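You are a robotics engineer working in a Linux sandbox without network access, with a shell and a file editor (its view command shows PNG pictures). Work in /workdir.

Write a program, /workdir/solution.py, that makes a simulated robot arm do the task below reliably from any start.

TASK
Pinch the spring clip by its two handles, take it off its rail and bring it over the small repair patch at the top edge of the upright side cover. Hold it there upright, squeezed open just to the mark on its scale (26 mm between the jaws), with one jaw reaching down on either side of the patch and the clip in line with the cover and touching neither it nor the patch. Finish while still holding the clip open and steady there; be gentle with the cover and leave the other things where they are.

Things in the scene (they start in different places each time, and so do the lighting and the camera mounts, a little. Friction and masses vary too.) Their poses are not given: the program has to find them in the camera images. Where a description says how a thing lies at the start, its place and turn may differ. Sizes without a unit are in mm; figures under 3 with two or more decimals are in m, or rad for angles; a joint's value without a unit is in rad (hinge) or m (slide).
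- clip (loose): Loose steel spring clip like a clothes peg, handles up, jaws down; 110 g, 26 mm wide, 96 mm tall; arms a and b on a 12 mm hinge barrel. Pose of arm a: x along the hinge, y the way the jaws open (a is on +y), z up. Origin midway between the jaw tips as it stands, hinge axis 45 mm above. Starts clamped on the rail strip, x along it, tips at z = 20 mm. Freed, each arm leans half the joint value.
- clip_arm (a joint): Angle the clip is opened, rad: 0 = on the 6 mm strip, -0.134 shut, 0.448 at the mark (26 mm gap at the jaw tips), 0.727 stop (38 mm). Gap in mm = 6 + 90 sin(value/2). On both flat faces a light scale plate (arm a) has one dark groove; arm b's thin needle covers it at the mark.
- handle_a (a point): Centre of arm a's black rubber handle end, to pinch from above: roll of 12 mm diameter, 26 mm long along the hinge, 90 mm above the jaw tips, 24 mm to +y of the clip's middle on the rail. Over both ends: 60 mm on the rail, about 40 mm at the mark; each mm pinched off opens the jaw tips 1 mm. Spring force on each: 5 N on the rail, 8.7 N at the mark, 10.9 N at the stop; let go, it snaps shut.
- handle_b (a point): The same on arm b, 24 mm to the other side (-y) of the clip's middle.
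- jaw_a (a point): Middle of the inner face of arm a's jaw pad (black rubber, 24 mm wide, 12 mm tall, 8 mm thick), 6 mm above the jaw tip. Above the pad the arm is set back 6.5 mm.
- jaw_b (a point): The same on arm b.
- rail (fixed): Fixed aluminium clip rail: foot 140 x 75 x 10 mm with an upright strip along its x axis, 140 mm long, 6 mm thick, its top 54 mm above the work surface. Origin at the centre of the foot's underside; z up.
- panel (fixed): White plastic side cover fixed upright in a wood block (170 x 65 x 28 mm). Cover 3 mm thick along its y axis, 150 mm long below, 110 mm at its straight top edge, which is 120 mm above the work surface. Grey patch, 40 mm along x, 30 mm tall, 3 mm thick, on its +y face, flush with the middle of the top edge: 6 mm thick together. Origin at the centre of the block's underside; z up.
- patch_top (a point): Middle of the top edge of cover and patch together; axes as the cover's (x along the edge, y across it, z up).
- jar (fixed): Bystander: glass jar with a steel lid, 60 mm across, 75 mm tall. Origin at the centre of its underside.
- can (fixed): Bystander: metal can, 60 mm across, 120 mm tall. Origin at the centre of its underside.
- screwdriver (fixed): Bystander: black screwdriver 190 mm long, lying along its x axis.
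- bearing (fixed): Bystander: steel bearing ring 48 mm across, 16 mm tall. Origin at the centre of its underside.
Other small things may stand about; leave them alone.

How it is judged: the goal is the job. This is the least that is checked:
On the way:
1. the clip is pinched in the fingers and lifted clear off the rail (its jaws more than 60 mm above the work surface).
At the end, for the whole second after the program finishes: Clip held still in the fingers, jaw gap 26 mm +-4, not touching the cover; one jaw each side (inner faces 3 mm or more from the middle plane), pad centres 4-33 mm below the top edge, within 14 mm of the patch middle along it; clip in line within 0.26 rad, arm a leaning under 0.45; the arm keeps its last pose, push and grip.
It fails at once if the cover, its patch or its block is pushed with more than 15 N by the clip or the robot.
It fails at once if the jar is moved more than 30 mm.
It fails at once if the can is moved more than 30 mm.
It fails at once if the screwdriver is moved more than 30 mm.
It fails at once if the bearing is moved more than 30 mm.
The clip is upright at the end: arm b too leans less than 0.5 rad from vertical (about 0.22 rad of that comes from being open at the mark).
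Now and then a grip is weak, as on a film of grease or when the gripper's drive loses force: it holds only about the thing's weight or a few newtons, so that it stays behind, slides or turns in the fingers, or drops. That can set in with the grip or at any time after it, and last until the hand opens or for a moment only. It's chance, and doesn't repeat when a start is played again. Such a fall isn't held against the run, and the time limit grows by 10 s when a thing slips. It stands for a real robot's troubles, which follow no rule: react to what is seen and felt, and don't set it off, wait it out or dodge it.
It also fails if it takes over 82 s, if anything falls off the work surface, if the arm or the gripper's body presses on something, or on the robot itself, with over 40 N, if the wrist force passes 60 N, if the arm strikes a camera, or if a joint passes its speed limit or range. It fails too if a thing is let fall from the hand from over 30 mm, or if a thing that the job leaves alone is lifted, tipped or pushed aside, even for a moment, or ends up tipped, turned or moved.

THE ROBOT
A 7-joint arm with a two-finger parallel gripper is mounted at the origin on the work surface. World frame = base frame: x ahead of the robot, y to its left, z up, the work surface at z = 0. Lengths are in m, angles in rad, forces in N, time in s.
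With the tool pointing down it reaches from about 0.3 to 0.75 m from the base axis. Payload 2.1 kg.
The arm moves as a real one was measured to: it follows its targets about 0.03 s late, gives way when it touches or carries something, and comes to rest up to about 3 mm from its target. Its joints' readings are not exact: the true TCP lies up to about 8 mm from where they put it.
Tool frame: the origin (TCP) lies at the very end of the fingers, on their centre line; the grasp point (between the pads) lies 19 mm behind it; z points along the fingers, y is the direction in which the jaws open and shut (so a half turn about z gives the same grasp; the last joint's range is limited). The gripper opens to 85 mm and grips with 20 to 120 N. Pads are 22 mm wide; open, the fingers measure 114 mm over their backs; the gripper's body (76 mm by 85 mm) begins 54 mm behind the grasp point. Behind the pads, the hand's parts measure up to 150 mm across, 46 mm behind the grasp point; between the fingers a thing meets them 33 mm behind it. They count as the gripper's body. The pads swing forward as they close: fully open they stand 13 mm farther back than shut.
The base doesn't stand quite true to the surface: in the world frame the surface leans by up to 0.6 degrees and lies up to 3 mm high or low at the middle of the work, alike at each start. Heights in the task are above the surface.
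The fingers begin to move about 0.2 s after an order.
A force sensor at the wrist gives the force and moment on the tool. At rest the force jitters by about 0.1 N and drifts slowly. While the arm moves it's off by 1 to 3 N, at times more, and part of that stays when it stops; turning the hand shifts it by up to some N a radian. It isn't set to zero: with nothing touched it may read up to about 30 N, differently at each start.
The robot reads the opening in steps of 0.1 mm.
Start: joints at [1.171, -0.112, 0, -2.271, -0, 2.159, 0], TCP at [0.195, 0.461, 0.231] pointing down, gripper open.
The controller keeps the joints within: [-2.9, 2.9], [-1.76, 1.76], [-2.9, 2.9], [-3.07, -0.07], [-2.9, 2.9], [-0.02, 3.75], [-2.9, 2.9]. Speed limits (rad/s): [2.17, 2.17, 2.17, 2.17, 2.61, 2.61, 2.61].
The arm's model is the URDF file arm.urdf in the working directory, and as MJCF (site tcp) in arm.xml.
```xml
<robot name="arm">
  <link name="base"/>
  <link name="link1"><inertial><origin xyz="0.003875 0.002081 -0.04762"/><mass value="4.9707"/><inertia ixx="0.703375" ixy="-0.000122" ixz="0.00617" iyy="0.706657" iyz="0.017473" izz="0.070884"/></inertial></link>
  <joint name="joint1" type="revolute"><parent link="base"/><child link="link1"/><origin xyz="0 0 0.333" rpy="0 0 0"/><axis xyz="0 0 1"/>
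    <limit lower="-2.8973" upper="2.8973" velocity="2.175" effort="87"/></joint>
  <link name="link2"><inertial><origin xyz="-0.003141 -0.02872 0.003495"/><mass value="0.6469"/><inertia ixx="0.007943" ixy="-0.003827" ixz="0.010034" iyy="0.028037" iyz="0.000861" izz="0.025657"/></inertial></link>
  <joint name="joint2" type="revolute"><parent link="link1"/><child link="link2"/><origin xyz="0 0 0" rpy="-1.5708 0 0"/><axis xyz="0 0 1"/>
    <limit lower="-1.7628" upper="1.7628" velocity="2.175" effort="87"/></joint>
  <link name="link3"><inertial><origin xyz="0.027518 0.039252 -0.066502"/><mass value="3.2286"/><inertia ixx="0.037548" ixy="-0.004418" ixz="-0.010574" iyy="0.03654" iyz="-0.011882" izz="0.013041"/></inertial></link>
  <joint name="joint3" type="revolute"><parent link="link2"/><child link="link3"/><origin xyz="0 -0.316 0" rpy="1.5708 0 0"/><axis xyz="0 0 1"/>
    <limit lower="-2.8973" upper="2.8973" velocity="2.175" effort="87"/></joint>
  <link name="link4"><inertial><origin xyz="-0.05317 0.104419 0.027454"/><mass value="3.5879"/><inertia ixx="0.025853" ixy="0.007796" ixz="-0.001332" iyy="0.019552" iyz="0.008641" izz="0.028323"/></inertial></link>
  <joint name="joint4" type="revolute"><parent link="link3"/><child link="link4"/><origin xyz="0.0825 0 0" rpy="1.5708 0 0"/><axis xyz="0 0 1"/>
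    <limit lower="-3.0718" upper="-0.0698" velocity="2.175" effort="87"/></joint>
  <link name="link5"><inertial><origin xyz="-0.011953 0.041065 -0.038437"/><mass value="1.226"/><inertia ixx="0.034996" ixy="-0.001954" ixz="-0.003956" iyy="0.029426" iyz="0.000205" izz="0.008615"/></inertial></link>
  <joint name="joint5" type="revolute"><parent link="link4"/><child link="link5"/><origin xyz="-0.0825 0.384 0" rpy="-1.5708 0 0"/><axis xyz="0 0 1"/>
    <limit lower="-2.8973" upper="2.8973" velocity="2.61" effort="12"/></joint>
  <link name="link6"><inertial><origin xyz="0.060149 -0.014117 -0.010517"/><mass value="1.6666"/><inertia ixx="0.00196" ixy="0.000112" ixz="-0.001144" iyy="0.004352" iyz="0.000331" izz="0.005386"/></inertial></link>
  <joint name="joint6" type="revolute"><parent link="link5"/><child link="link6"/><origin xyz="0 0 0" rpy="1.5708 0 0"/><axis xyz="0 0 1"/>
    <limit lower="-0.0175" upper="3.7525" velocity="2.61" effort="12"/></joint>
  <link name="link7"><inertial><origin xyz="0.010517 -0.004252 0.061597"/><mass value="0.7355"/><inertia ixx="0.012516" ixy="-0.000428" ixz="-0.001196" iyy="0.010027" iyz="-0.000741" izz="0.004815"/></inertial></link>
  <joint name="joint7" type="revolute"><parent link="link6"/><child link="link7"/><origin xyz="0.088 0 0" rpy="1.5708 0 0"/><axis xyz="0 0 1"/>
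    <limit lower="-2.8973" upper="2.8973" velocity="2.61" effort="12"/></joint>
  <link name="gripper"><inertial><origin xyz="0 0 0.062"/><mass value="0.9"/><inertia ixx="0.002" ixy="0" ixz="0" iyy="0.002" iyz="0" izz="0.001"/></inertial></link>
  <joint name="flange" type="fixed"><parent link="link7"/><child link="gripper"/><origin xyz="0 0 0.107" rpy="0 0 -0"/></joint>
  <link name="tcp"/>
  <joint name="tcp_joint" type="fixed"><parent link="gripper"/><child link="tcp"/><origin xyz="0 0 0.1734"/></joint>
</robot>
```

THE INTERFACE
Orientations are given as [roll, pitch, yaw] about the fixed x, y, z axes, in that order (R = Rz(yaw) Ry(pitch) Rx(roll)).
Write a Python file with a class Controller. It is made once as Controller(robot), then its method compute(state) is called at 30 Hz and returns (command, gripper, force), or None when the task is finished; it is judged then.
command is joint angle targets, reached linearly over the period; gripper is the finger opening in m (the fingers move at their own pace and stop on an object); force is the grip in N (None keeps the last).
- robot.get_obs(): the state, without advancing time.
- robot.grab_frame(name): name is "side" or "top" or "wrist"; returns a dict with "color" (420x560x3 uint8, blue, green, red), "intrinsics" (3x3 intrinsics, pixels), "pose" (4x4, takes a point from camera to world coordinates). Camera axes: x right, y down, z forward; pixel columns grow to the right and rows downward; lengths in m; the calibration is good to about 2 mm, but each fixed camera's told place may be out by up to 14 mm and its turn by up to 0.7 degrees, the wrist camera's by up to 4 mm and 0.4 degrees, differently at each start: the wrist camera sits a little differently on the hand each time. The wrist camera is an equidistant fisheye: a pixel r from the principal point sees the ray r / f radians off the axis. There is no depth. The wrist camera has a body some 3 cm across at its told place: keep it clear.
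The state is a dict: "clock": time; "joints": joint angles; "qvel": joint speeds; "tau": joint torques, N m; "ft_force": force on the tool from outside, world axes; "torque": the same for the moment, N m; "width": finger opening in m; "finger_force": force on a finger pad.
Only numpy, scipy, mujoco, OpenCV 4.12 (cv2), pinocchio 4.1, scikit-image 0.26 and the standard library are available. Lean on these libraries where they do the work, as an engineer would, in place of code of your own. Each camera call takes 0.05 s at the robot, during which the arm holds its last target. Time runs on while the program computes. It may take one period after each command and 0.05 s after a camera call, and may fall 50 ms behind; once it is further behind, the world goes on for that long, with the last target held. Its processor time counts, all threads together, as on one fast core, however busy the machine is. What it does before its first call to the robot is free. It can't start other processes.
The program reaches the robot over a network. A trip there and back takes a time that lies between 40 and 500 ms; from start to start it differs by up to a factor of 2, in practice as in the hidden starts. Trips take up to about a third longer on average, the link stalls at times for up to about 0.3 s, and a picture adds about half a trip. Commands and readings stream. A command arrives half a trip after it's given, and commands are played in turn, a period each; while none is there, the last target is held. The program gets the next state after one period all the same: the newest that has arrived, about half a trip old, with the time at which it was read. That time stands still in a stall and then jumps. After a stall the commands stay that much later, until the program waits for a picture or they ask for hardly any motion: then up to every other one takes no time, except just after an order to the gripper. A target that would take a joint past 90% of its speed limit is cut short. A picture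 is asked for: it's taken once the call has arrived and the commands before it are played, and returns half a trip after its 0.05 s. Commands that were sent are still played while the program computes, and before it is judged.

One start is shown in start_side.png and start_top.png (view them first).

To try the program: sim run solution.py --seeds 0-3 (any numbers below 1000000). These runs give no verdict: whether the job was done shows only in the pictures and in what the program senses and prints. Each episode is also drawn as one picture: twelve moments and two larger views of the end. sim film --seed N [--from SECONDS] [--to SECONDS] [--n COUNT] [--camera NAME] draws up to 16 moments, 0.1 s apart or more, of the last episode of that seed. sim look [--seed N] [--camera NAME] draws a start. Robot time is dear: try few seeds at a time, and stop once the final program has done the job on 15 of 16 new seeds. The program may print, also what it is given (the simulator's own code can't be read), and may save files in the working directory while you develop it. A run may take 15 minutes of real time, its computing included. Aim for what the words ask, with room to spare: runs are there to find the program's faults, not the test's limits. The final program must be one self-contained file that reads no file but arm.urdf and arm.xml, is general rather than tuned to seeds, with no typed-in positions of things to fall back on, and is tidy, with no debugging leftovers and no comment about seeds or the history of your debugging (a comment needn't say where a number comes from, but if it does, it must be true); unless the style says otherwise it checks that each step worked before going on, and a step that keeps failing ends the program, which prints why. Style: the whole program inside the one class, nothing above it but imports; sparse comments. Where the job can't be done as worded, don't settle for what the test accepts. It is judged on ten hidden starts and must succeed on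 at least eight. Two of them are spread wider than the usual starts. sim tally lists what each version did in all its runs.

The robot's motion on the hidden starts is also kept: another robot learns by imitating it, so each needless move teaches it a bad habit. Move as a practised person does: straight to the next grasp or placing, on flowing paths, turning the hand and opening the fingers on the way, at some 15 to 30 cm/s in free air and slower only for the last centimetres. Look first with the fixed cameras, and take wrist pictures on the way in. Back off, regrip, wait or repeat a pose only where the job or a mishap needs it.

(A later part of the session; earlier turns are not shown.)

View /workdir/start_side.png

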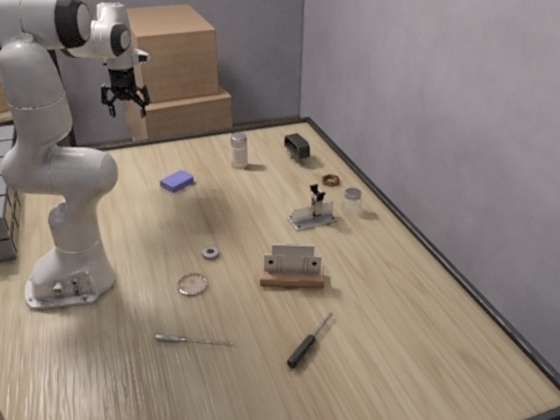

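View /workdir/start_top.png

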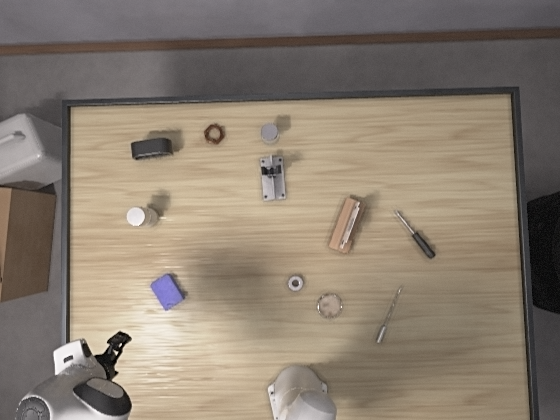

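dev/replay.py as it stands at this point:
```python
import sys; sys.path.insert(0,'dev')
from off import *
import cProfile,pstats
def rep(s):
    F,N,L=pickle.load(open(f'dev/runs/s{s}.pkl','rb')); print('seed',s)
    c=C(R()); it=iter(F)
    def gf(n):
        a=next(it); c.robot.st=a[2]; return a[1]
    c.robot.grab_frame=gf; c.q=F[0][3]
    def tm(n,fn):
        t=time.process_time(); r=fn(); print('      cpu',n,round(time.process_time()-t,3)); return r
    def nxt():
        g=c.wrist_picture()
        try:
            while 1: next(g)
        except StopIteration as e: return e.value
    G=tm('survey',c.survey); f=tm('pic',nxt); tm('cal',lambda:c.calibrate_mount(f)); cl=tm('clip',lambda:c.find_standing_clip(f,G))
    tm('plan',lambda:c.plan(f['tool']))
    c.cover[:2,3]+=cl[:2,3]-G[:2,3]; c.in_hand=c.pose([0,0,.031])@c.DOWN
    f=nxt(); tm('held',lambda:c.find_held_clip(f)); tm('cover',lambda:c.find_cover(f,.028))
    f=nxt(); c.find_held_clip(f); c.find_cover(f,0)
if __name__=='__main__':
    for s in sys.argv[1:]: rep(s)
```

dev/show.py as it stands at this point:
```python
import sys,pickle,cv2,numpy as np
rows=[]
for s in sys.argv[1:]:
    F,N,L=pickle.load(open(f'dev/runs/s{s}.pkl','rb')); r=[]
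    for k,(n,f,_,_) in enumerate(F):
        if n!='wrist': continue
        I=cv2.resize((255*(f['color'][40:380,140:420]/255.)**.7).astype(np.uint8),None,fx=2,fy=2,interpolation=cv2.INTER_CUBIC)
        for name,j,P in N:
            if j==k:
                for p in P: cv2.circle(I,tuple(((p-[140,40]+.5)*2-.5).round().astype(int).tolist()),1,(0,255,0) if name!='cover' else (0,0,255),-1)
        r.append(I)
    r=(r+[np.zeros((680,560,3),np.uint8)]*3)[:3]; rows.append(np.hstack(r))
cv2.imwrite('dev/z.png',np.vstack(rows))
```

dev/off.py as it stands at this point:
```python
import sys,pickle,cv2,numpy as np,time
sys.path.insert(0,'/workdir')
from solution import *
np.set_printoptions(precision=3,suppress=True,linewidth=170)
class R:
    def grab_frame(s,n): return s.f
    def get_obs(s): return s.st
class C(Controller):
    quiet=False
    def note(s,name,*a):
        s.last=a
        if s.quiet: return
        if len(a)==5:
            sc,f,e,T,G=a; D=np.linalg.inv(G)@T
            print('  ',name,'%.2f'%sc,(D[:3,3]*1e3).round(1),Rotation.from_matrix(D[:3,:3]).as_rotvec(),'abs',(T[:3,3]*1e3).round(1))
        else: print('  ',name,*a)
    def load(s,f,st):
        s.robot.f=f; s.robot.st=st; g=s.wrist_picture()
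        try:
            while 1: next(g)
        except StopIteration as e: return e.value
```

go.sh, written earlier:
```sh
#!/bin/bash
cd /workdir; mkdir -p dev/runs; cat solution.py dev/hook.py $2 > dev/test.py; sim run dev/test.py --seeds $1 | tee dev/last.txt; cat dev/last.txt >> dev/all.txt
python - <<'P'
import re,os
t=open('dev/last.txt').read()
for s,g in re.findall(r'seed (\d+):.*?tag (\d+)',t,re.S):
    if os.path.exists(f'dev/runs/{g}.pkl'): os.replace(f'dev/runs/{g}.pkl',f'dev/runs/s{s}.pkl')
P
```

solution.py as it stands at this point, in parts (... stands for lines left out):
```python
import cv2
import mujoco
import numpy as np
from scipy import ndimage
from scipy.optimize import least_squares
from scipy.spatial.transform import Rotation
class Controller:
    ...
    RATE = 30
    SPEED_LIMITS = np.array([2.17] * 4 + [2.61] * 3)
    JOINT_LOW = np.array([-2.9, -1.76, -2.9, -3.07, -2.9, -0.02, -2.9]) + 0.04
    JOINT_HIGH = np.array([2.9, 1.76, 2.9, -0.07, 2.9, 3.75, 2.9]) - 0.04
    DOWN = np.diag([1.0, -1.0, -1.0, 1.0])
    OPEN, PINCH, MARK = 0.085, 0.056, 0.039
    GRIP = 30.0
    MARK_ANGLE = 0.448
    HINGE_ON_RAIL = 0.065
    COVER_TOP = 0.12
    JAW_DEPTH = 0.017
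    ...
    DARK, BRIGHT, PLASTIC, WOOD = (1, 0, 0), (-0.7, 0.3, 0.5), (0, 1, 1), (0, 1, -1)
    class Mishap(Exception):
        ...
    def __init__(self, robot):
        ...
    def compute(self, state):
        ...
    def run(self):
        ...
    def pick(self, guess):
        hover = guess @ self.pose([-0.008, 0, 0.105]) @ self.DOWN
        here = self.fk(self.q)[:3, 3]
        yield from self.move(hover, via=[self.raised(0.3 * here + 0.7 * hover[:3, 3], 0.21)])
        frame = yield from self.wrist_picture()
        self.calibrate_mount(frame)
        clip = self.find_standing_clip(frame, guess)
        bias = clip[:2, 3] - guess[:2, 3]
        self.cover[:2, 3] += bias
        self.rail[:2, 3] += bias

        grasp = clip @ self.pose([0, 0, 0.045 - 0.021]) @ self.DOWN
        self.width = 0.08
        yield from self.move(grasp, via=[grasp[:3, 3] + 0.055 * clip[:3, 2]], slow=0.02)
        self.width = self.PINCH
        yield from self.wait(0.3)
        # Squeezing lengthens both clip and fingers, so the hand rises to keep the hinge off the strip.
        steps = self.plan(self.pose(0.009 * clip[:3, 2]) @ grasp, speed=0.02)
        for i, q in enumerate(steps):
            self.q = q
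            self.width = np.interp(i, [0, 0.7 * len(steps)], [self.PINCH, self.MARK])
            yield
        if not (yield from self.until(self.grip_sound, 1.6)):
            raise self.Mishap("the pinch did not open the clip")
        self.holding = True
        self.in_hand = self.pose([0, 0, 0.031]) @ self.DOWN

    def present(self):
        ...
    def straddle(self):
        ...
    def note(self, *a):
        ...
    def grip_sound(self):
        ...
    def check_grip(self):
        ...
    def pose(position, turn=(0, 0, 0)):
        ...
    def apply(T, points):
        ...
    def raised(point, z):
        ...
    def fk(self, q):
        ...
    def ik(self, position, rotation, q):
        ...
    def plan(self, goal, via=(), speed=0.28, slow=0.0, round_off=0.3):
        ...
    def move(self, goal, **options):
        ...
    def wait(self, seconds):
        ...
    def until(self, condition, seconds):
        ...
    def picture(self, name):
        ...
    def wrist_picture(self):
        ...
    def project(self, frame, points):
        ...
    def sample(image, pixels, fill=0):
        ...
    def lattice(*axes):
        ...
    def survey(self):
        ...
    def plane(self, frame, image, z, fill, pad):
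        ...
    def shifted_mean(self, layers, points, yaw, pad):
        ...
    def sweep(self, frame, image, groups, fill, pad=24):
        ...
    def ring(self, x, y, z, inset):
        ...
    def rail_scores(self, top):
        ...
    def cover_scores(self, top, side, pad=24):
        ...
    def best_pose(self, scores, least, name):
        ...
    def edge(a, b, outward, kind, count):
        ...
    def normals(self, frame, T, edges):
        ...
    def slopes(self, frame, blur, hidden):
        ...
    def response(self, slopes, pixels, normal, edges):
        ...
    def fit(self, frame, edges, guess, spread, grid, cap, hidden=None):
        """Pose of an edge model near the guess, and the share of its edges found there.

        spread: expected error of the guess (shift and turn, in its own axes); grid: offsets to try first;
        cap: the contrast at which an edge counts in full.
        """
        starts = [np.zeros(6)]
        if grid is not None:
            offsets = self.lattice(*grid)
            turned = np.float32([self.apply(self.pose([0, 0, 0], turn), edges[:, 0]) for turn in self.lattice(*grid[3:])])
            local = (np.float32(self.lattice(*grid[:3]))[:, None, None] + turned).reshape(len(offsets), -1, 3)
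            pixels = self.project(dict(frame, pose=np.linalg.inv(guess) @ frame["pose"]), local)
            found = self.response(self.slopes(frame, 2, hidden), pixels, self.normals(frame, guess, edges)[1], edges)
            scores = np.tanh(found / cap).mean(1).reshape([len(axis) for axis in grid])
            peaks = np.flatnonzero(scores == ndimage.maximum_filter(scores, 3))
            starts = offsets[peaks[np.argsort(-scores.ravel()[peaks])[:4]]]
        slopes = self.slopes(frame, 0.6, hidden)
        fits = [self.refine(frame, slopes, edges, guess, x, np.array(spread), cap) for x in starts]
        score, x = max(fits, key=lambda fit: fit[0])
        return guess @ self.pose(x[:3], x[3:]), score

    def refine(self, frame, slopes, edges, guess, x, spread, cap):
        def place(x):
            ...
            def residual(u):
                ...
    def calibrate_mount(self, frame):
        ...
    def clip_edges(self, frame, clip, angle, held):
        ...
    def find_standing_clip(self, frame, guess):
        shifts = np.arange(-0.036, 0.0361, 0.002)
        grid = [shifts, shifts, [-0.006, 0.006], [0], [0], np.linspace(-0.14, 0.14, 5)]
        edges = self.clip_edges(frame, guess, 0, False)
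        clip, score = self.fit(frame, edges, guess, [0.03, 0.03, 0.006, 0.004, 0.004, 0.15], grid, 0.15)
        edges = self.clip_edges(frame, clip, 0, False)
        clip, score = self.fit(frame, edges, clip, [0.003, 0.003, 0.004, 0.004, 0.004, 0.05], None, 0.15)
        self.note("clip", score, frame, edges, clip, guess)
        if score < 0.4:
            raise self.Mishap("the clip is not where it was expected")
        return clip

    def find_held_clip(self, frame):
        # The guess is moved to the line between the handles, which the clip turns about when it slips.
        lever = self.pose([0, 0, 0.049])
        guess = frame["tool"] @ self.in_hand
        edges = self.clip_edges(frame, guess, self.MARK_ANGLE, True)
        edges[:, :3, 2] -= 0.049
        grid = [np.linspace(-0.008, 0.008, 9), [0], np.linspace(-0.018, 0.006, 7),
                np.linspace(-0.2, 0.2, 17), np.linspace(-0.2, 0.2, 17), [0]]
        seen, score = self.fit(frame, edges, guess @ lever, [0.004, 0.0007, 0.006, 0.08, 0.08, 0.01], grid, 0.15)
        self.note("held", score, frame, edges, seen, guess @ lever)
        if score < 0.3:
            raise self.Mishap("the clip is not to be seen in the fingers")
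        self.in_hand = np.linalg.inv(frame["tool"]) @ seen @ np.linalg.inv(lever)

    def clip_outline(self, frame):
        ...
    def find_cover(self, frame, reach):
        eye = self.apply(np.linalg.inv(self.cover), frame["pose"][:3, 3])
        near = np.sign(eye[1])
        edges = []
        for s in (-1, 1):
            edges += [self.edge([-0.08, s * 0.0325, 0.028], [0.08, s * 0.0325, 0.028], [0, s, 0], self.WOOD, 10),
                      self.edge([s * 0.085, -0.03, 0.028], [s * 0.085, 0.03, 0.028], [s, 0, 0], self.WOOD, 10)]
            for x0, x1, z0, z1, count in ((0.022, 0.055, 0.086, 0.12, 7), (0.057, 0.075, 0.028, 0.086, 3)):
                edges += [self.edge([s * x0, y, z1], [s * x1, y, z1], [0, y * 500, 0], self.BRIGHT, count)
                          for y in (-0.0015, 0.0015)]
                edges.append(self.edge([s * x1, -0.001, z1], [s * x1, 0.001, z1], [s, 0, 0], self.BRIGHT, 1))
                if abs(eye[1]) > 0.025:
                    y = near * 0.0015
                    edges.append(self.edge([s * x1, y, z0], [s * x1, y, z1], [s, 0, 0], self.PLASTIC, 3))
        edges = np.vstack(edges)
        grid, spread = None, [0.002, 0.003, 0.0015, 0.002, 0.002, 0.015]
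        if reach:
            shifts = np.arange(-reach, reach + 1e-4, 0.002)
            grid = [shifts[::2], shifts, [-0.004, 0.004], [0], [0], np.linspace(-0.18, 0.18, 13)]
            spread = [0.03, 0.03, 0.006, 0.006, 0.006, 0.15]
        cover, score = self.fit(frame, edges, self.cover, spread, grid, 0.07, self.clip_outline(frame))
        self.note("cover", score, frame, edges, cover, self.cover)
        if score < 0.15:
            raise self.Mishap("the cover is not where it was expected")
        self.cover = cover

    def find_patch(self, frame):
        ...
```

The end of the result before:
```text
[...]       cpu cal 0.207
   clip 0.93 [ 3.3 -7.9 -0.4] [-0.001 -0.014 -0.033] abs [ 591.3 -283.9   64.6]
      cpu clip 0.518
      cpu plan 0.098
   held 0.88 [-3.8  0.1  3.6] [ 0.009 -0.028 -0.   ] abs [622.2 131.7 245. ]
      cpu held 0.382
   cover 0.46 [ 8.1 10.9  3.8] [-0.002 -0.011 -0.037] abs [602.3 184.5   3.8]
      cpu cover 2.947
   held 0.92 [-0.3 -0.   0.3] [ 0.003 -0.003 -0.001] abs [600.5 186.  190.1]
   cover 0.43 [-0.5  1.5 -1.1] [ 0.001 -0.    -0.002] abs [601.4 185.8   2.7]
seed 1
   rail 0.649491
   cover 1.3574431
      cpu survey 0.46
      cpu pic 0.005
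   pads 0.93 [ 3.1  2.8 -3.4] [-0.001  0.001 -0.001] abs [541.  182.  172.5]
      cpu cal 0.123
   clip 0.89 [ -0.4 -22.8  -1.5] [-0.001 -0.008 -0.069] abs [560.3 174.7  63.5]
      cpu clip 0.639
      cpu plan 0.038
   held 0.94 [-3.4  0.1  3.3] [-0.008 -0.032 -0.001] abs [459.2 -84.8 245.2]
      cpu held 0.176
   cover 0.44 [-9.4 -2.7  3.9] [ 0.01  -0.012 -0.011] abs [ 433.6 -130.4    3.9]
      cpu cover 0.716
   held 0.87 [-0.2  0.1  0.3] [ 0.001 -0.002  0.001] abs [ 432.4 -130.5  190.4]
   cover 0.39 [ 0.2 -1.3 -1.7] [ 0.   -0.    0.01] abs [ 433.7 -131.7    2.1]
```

```bash
cd /workdir; python - <<'E'
s=open('solution.py').read()
a=s.index("            offsets = self.lattice(*grid)"); b=s.index("            peaks = np.flatnonzero")
s=s[:a]+"""            slopes, normal = self.slopes(frame, 2, hidden), self.normals(frame, guess, edges)[1]
            view = dict(frame, pose=np.linalg.inv(guess) @ frame["pose"])
            shifts, scores = np.float32(self.lattice(*grid[:3]))[:, None], []
            for turn in self.lattice(*grid[3:]):
                pixels = self.project(view, shifts + np.float32(self.apply(self.pose([0, 0, 0], turn), edges[:, 0])))
                scores.append(np.tanh(self.response(slopes, pixels, normal, edges) / cap).mean(1))
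            scores = np.transpose(scores).reshape([len(axis) for axis in grid])
"""+s[b:]
s=s.replace("starts = offsets[peaks[np.argsort(-scores.ravel()[peaks])[:4]]]","starts = self.lattice(*grid)[peaks[np.argsort(-scores.ravel()[peaks])[:3]]]")
s=s.replace("grid = [shifts[::2], shifts, [-0.004, 0.004], [0], [0], np.linspace(-0.18, 0.18, 13)]","grid = [shifts[::2], shifts, [0], [0], [0], np.linspace(-0.2, 0.2, 11)]")
s=s.replace("grid = [shifts, shifts, [-0.006, 0.006], [0], [0], np.linspace(-0.14, 0.14, 5)]","grid = [shifts, shifts, [0], [0], [0], np.linspace(-0.14, 0.14, 5)]")
s=s.replace("""        self.cover[:2, 3] += bias
""","""        self.cover[:3, 3] += bias
""").replace("bias = clip[:2, 3] - guess[:2, 3]","bias = clip[:3, 3] - guess[:3, 3]").replace("self.rail[:2, 3] += bias","self.rail[:3, 3] += bias")
s=s.replace("np.linspace(-0.008, 0.008, 9), [0], np.linspace(-0.018, 0.006, 7),\n                np.linspace(-0.2, 0.2, 17), np.linspace(-0.2, 0.2, 17), [0]]","np.linspace(-0.008, 0.008, 9), [0], np.linspace(-0.016, 0.008, 7),\n                np.linspace(-0.21, 0.21, 15), np.linspace(-0.21, 0.21, 15), [0]]")
open('solution.py','w').write(s)
E
python dev/replay.py 0 1 | grep -E "cpu|cover"; dev/go.sh 2-9
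```

```text
   cover 1.4073951
      cpu survey 0.304
      cpu pic 0.005
      cpu cal 0.089
      cpu clip 0.173
      cpu plan 0.087
      cpu held 0.273
   cover 0.46 [ 8.1 11.1  4.4] [-0.001 -0.012 -0.035] abs [602.3 184.7   4.4]
      cpu cover 0.197
   cover 0.43 [-0.5  1.5 -1.3] [ 0.001 -0.001 -0.004] abs [601.4 186.    3.1]
   cover 1.3574431
      cpu survey 0.317
      cpu pic 0.011
      cpu cal 0.16
      cpu clip 0.216
      cpu plan 0.045
      cpu held 0.213
   cover 0.43 [-9.2 -2.7  8.8] [ 0.001 -0.011 -0.015] abs [ 433.8 -130.5    8.8]
      cpu cover 0.143
   cover 0.35 [ 0.3 -2.2  0.1] [-0.001 -0.     0.009] abs [ 433.8 -132.7    8.9]
seed 2: ran (14.06 s, 0.53 s of it while the program computed)
  peaks (forces smoothed over 0.04 s; joint_speed as a share of its limit): {'wrist_N': 4.64, 'joint_speed': 0.32}
  printed:
    tag 338762883
    0.9 rail 0.59835386
    0.9 cover 1.2772167
    5.0 pads 0.95 [ 4.6 -0.7 -2.5] [0.001 0.001 0.002]
    5.0 clip 0.92 [ -1.4 -10.1  -0.3] [-0.    -0.012 -0.051]
    10.4 held 0.90 [-2.7 -0.1  2.5] [ 0.006 -0.031  0.002]
    10.4 cover 0.53 [ -8.7   4.7 -15.4] [-0.003 -0.    -0.016]
    10.4 patch [0.023 0.733] 1
    12.5 held 0.96 [-0.7  0.   0.7] [ 0.001 -0.009  0.   ]
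    12.5 cover 0.21 [-0.1 -0.4  1.5] [0.001 0.    0.011]
    12.5 error [ 0.001 -0.001 -0.002]
    Done: the clip is held open at the mark astride the patch.
    end 11.9417 0.039215 8.465469181537628 cpu [1.1, 0.67, 0.07, 0.54, 0.39]
seed 3: ran (14.39 s, 0.53 s of it while the program computed)
  peaks (forces smoothed over 0.04 s; joint_speed as a share of its limit): {'wrist_N': 3.35, 'joint_speed': 0.37}
  printed:
    tag 432824168
    1.4 rail 0.60894513
    1.4 cover 1.2645551
    4.3 pads 0.98 [ 1.5  0.5 -4.7] [0.001 0.001 0.002]
    4.3 clip 0.94 [ 8.2 12.  -2.8] [ 0.    -0.014 -0.057]
    10.3 held 0.95 [-2.7  0.6  1.7] [-0.013 -0.03   0.001]
    10.3 cover 0.44 [10.8 -9.7  1.9] [-0.     0.005 -0.007]
    10.3 patch [0.036 0.816] 1
    12.7 held 0.95 [-0.5  0.1  0.6] [ 0.    -0.003 -0.   ]
    12.7 cover 0.43 [-0.1  0.1  0.6] [ 0.001 -0.     0.005]
    12.7 error [-0.001  0.001  0.002]
    Done: the clip is held open at the mark astride the patch.
    end 11.825 0.039215 8.448581099510193 cpu [1.43, 0.69, 0.06, 0.53, 0.4]
seed 4: ran (14.15 s, 0.68 s of it while the program computed)
  peaks (forces smoothed over 0.04 s; joint_speed as a share of its limit): {'wrist_N': 5.56, 'joint_speed': 0.39}
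  printed:
    tag 428501869
    0.9 rail 0.59473294
    0.9 cover 1.5137506
    5.4 pads 0.92 [0.9 0.1 0.4] [0.001 0.001 0.001]
    5.4 clip 0.90 [21.7 -9.1  0.1] [-0.    -0.01  -0.038]
    10.5 held 0.92 [-4.1  0.1  2.8] [ 0.001 -0.035  0.003]
    10.5 cover 0.44 [-11.1   8.8  -4. ] [0.    0.005 0.03 ]
    10.5 patch [0.062 0.729] 1
    12.6 held 0.87 [-0.5  0.   0.7] [-0.    -0.004  0.001]
    12.6 cover 0.34 [-1.   0.7  0.6] [0.001 0.    0.015]
    12.6 error [0.    0.001 0.001]
    Done: the clip is held open at the mark astride the patch.
    end 12.05 0.039215 8.465562611818314 cpu [1.1, 0.48, 0.06, 0.52, 0.37]
seed 5: ran (13.29 s, 0.49 s of it while the program computed)
  peaks (forces smoothed over 0.04 s; joint_speed as a share of its limit): {'wrist_N': 3.2, 'joint_speed': 0.34}
  printed:
    tag 427063316
    1.1 rail 0.61057913
    1.1 cover 1.2038454
    4.1 pads 0.92 [-1.6 -1.2 -1.3] [0.001 0.001 0.003]
    4.1 clip 0.94 [ 7.3  3.4 -2.9] [ 0.    -0.011  0.046]
    9.6 held 0.93 [-2.9 -0.1  2.7] [-0.006 -0.028  0.005]
    9.6 cover 0.40 [-6.9 -2.9  8. ] [ 0.001 -0.     0.067]
    9.6 patch [0.018 0.629] 1
    11.7 held 0.90 [-0.2 -0.   0.2] [ 0.001 -0.001  0.003]
    11.7 cover 0.36 [-1.6 -1.2  1. ] [-0.001  0.     0.009]
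    11.7 error [ 0.001 -0.001  0.002]
    Done: the clip is held open at the mark astride the patch.
    end 11.0583 0.039215 8.47445547580719 cpu [1.93, 0.49, 0.51, 0.37]
seed 6: ran (14.91 s, 0.42 s of it while the program computed)
  peaks (forces smoothed over 0.04 s; joint_speed as a share of its limit): {'wrist_N': 3.36, 'joint_speed': 0.47}
  printed:
    tag 547683560
    1.4 rail 0.6271502
    1.4 cover 1.2318859
    5.3 pads 0.97 [ 1.7 -1.3 -6. ] [-0.     0.001 -0.   ]
    5.3 clip 0.96 [10.6 -0.9 -1.7] [-0.001 -0.016 -0.035]
    10.9 held 0.93 [-3.6  0.6  1.9] [ 0.004 -0.031  0.   ]
    10.9 cover 0.45 [-7.5  1.1 -2.9] [0.005 0.007 0.012]
    10.9 patch [0.111 0.947] 1
    13.2 held 0.92 [-0.1 -0.5  1. ] [-0.001  0.001 -0.   ]
    13.2 cover 0.40 [-1.  -0.5  0.4] [0.003 0.    0.   ]
    13.2 error [0.    0.001 0.   ]
    Done: the clip is held open at the mark astride the patch.
    end 12.225 0.039215 8.453755527734756 cpu [0.56, 0.46, 0.06, 0.32, 0.43]
seed 7: ran (14.27 s, 0.53 s of it while the program computed)
  peaks (forces smoothed over 0.04 s; joint_speed as a share of its limit): {'wrist_N': 3.32, 'joint_speed': 0.65}
  printed:
    tag 801598329
    1.3 rail 0.61034
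    1.3 cover 1.373793
    5.2 pads 0.96 [ 1.7  0.9 -4. ] [0.    0.001 0.001]
    5.2 clip 0.92 [ 7.5  3.8 -2.1] [ 0.    -0.012  0.034]
    10.3 held 0.92 [-3.9 -0.   3.4] [-0.009 -0.033  0.006]
    10.3 cover 0.44 [-3.8  3.5 -0.7] [ 0.006 -0.001 -0.035]
    10.3 patch [0.122 0.633] 1
    12.6 held 0.90 [-0.2 -0.1  0.3] [ 0.002 -0.003  0.003]
    12.6 cover 0.38 [ 1.9 -0.2  0.1] [-0.    -0.     0.001]
    12.6 error [-0.003 -0.001  0.001]
    Done: the clip is held open at the mark astride the patch.
    end 11.7 0.039215 8.462555408477783 cpu [0.84, 0.44, 0.29, 0.46]
seed 8: ran (13.7 s, 0.43 s of it while the program computed)
  peaks (forces smoothed over 0.04 s; joint_speed as a share of its limit): {'wrist_N': 8.6, 'joint_speed': 0.59}
  printed:
    tag 167522319
    1.0 rail 0.6182381
    1.0 cover 1.378967
    4.7 pads 0.94 [ 2.6  1.2 -3.9] [0.001 0.001 0.002]
    4.7 clip 0.95 [10.3  0.1 -1.5] [-0.001 -0.011  0.   ]
    9.9 held 0.97 [-2.9 -0.1  2.2] [-0.01  -0.027 -0.004]
    9.9 cover 0.43 [ -5.7   2.1 -17.2] [-0.007 -0.002  0.048]
    9.9 patch [0.055 1.118] 1
    12.1 held 0.95 [-0.4 -0.8  1.8] [-0.005 -0.01  -0.002]
    12.1 cover 0.16 [-0.5 -0.7  0.5] [0.001 0.    0.003]
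    12.1 error [ 0.002 -0.002 -0.005]
    Done: the clip is held open at the mark astride the patch.
    end 11.45 0.039215 8.464900553226471 cpu [0.84, 0.36, 0.06, 0.46, 0.3]
seed 9: ran (13.29 s, 0.53 s of it while the program computed)
  peaks (forces smoothed over 0.04 s; joint_speed as a share of its limit): {'wrist_N': 3.32, 'joint_speed': 0.45}
  printed:
    tag 82607790
    1.0 rail 0.5794084
    1.0 cover 1.4772929
    4.4 pads 0.85 [ 1.9 -1.8 -3.8] [0.    0.001 0.   ]
    4.4 clip 0.81 [ -5.4 -10.   -0.2] [-0.    -0.006  0.043]
    9.5 held 0.94 [-2.3 -0.1  2.3] [ 0.008 -0.029  0.001]
    9.5 cover 0.43 [ -2.4   2.2 -11.2] [ 0.008 -0.    -0.028]
    9.5 patch [0.008 0.538] 1
    11.7 held 0.91 [-0.3 -0.   0.4] [-0.    -0.002 -0.001]
    11.7 cover 0.45 [-0.4  1.5  0.8] [-0.002 -0.     0.002]
    11.7 error [-0.     0.001  0.   ]
    Done: the clip is held open at the mark astride the patch.
    end 11.0167 0.039215 8.469749093055725 cpu [0.85, 0.43, 0.31, 0.22]
seed 2 drawn, picture: /workdir/pics/film_14_2.png
seed 3 drawn, picture: /workdir/pics/film_14_3.png
seed 4 drawn, picture: /workdir/pics/film_14_4.png
seed 5 drawn, picture: /workdir/pics/film_14_5.png
seed 6 drawn, picture: /workdir/pics/film_14_6.png
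seed 7 drawn, picture: /workdir/pics/film_14_7.png
seed 8 drawn, picture: /workdir/pics/film_14_8.png
seed 9 drawn, picture: /workdir/pics/film_14_9.png
8 run
```

```bash
cd /workdir; python dev/show.py 2 8 9
```

View /workdir/dev/z.png

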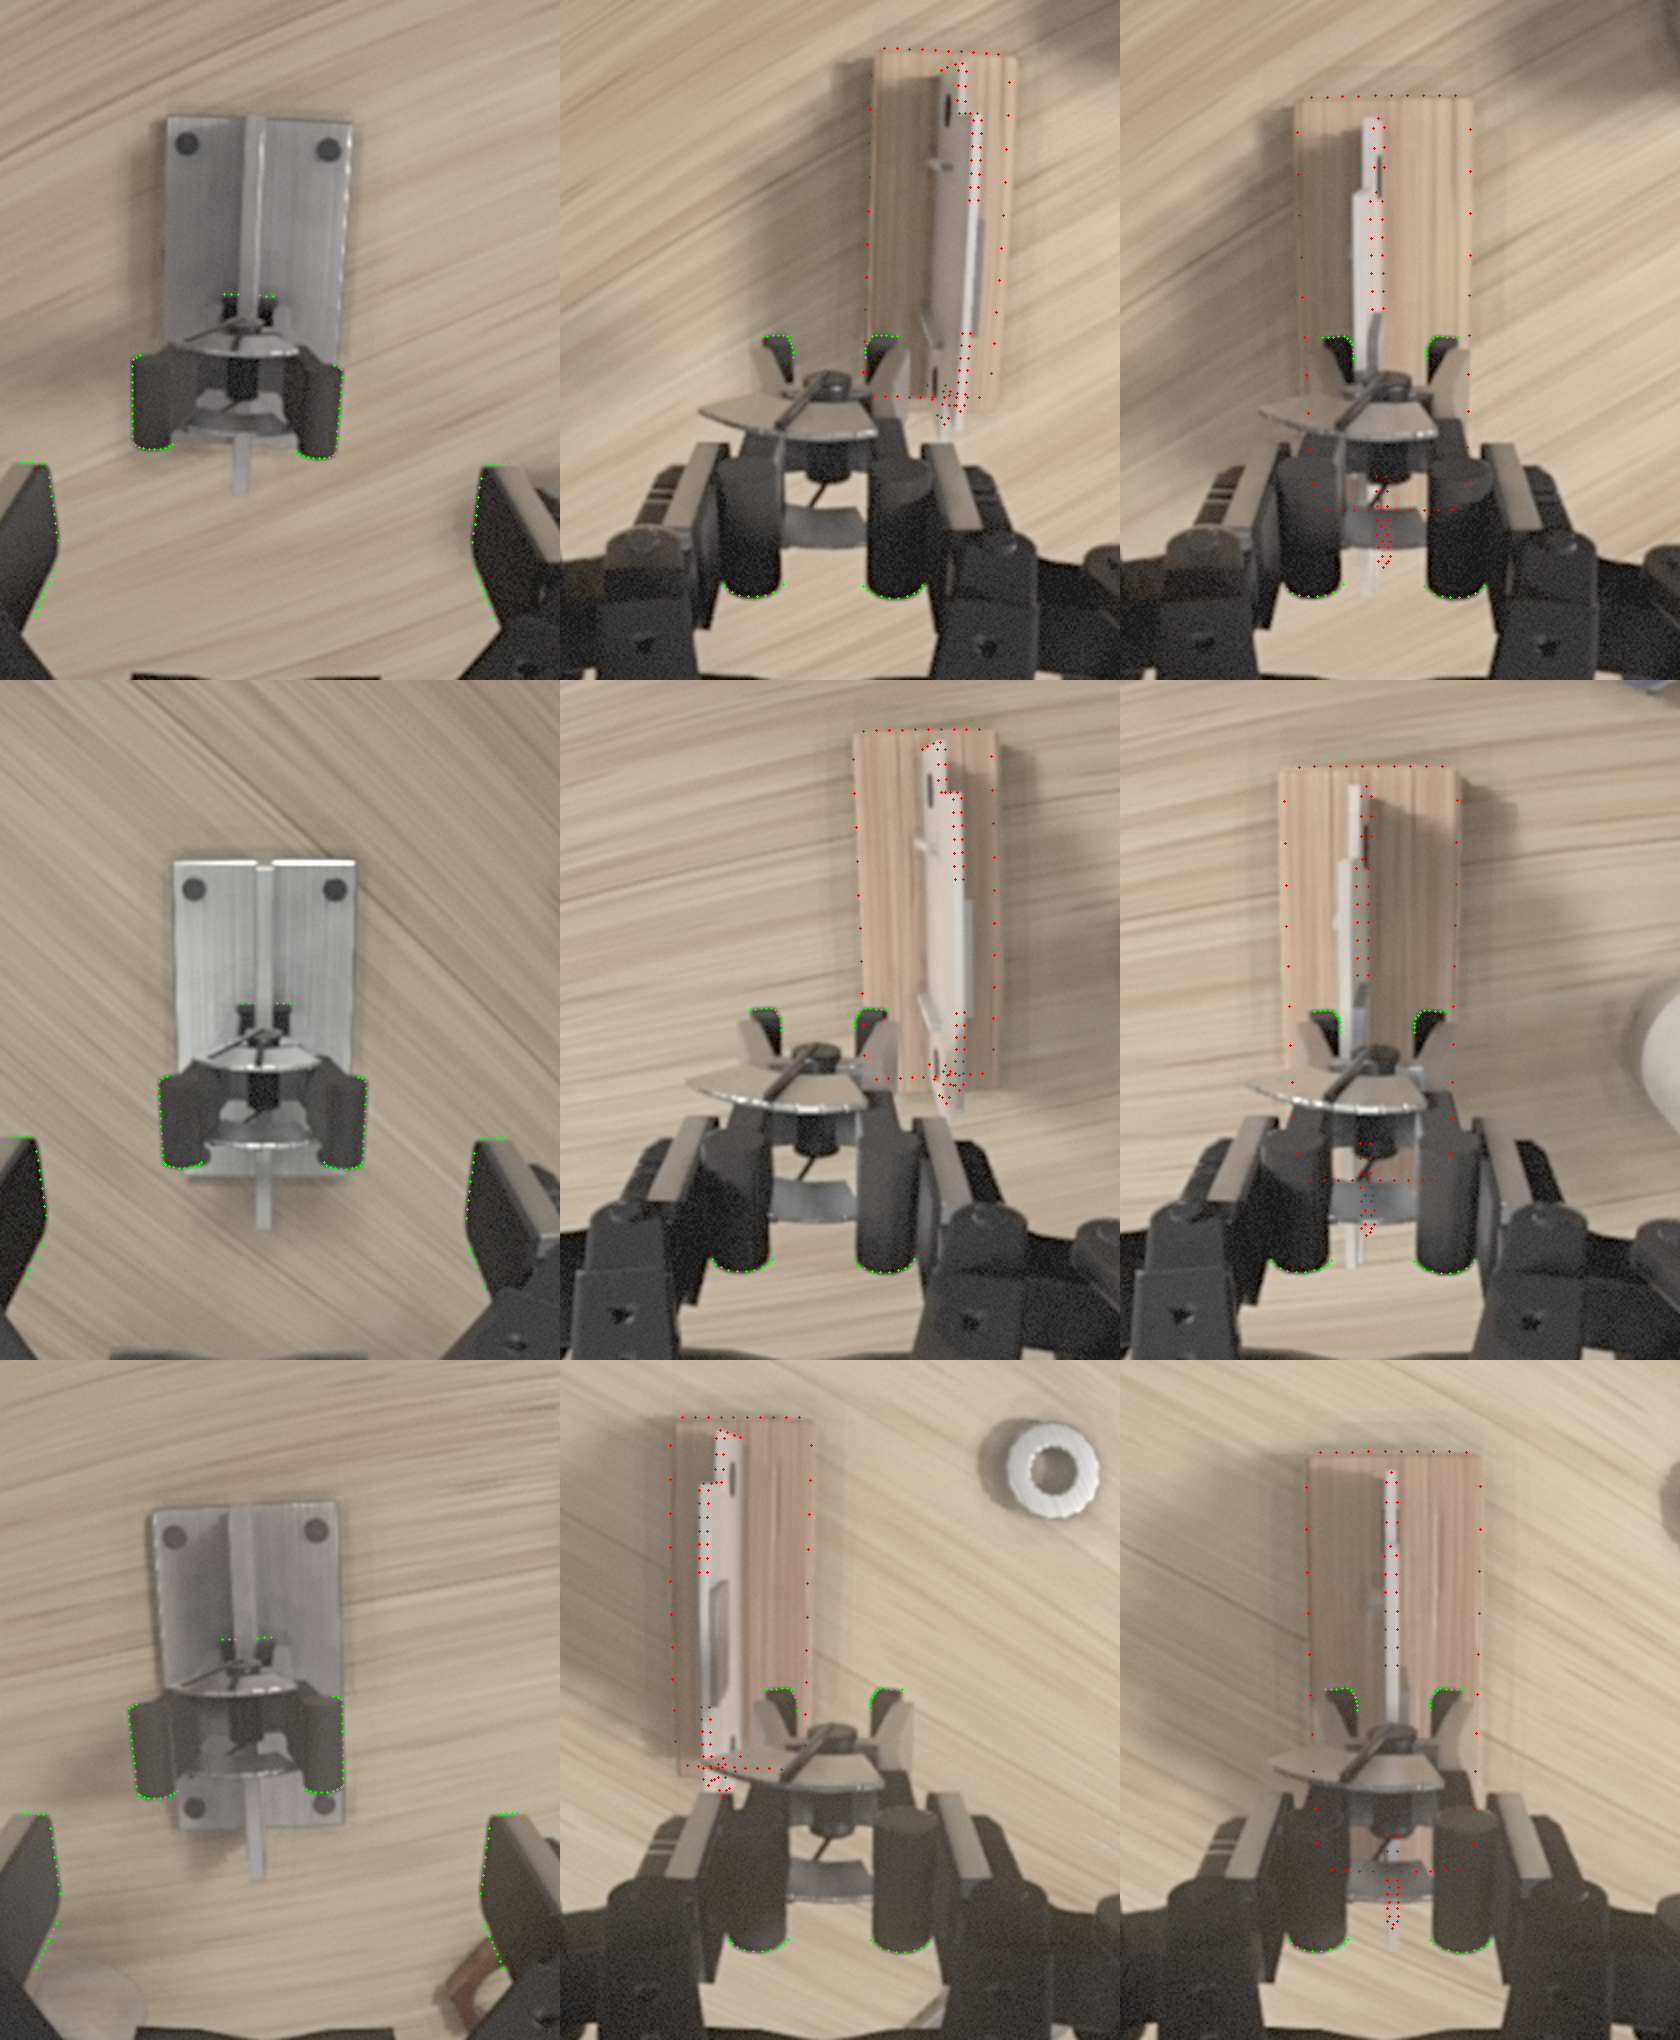

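```bash
cd /workdir; cat > dev/t6.py <<'E'
import sys; sys.path.insert(0,'dev')
from off import *
out=[]; res=[]
for sd in range(10):
    F,N,L=pickle.load(open(f'dev/runs/s{sd}.pkl','rb'))
    c=C(R()); c.quiet=True; it=iter(F)
    def gf(n):
        a=next(it); c.robot.st=a[2]; return a[1]
    c.robot.grab_frame=gf; c.q=F[0][3]
    def nxt():
        g=c.wrist_picture()
        try:
            while 1: next(g)
        except StopIteration as e: return e.value
    G=c.survey(); f=nxt(); c.calibrate_mount(f); cl=c.find_standing_clip(f,G)
    c.cover[:3,3]+=cl[:3,3]-G[:3,3]; c.in_hand=c.pose([0,0,.031])@c.DOWN; z0=c.cover[2,3]
    f=nxt(); c.find_held_clip(f); c.find_cover(f,.028); T=c.cover.copy(); T[2,3]=z0
    near=np.sign(c.apply(np.linalg.inv(T),f['pose'][:3,3])[1]); E=[]
    for s in (-1,1):
        for x0,x1,za,zb,n in ((.022,.055,.086,.12,7),(.057,.075,.028,.086,3)):
            E+=[c.edge([s*x0,-near*.0015,zb],[s*x1,-near*.0015,zb],[0,-near,0],c.BRIGHT,n),c.edge([s*x1,near*.0015,za],[s*x1,near*.0015,zb],[s,0,0],c.PLASTIC,4),c.edge([s*x1,-.001,zb],[s*x1,.001,zb],[s,0,0],c.PLASTIC,3)]
    E.append(c.edge([-.07,near*.0015,.028],[.05,near*.0015,.028],[0,near,0],c.PLASTIC,12)); E=np.vstack(E)
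    sh=np.arange(-.008,.0081,.001)
    T,sc=c.fit(f,E,T,[.01,.01,.01,.004,.004,.05],[sh,sh,sh[::2],[0],[0],[0]],.07)
    sl=c.slopes(f,.6,None); o=[]
    for mk in (lambda d:c.edge([-.08,d,.028],[0,d,.028],[0,1,0],c.WOOD,30),lambda d:c.edge([-.08,-d,.028],[0,-d,.028],[0,-1,0],c.WOOD,30),lambda d:c.edge([-.0525-d,-.028,.028],[-.0525-d,.028,.028],[-1,0,0],c.WOOD,30)):
        ds=np.arange(.027,.038,.0002); r=[]
        for d in ds:
            e=mk(d); p,n=c.normals(f,T,e); r.append(c.response(sl,p,n,e).mean())
        o.append(ds[np.argmax(r)]*1e3)
    print(sd,near,'%.2f'%sc,'dz %.1f'%((T[2,3]-z0)*1e3),np.array(o),T[:2,3])
    P=c.project(f,c.apply(T,E[:,0])); x=int(P[:,0].mean())-55
    I=cv2.resize(f['color'][40:290,x:x+110],None,fx=3,fy=3,interpolation=cv2.INTER_CUBIC)
    for p in P: cv2.circle(I,tuple(((p-[x,40]+.5)*3-.5).round().astype(int).tolist()),1,(0,0,255),-1)
    out.append(I)
cv2.imwrite('dev/z.png',np.vstack([np.hstack(out[:5]),np.hstack(out[5:])]))
E
python dev/t6.py
```

View /workdir/dev/z.png

```text
0 -1.0 0.85 dz 2.3 [35.8 33.6 32. ] [0.602 0.185]
1 1.0 0.85 dz 3.5 [34.  30.2 30.2] [ 0.433 -0.132]
2 -1.0 0.86 dz 1.6 [29.8 28.6 31.6] [0.559 0.233]
3 1.0 0.79 dz -12.1 [37.6 34.  34.6] [ 0.543 -0.168]
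4 -1.0 0.88 dz 3.2 [28.4 31.8 33.8] [0.62  0.094]
5 1.0 0.76 dz -8.0 [34.4 34.2 34.2] [ 0.533 -0.242]
6 -1.0 0.76 dz -1.6 [32.  31.4 34. ] [0.699 0.165]
7 1.0 0.63 dz -10.1 [34.6 31.4 29.4] [ 0.439 -0.067]
8 -1.0 0.83 dz -1.7 [33.4 28.  31.2] [0.482 0.284]
9 1.0 0.67 dz -4.8 [31.4 31.4 32.4] [ 0.5   -0.102]
```

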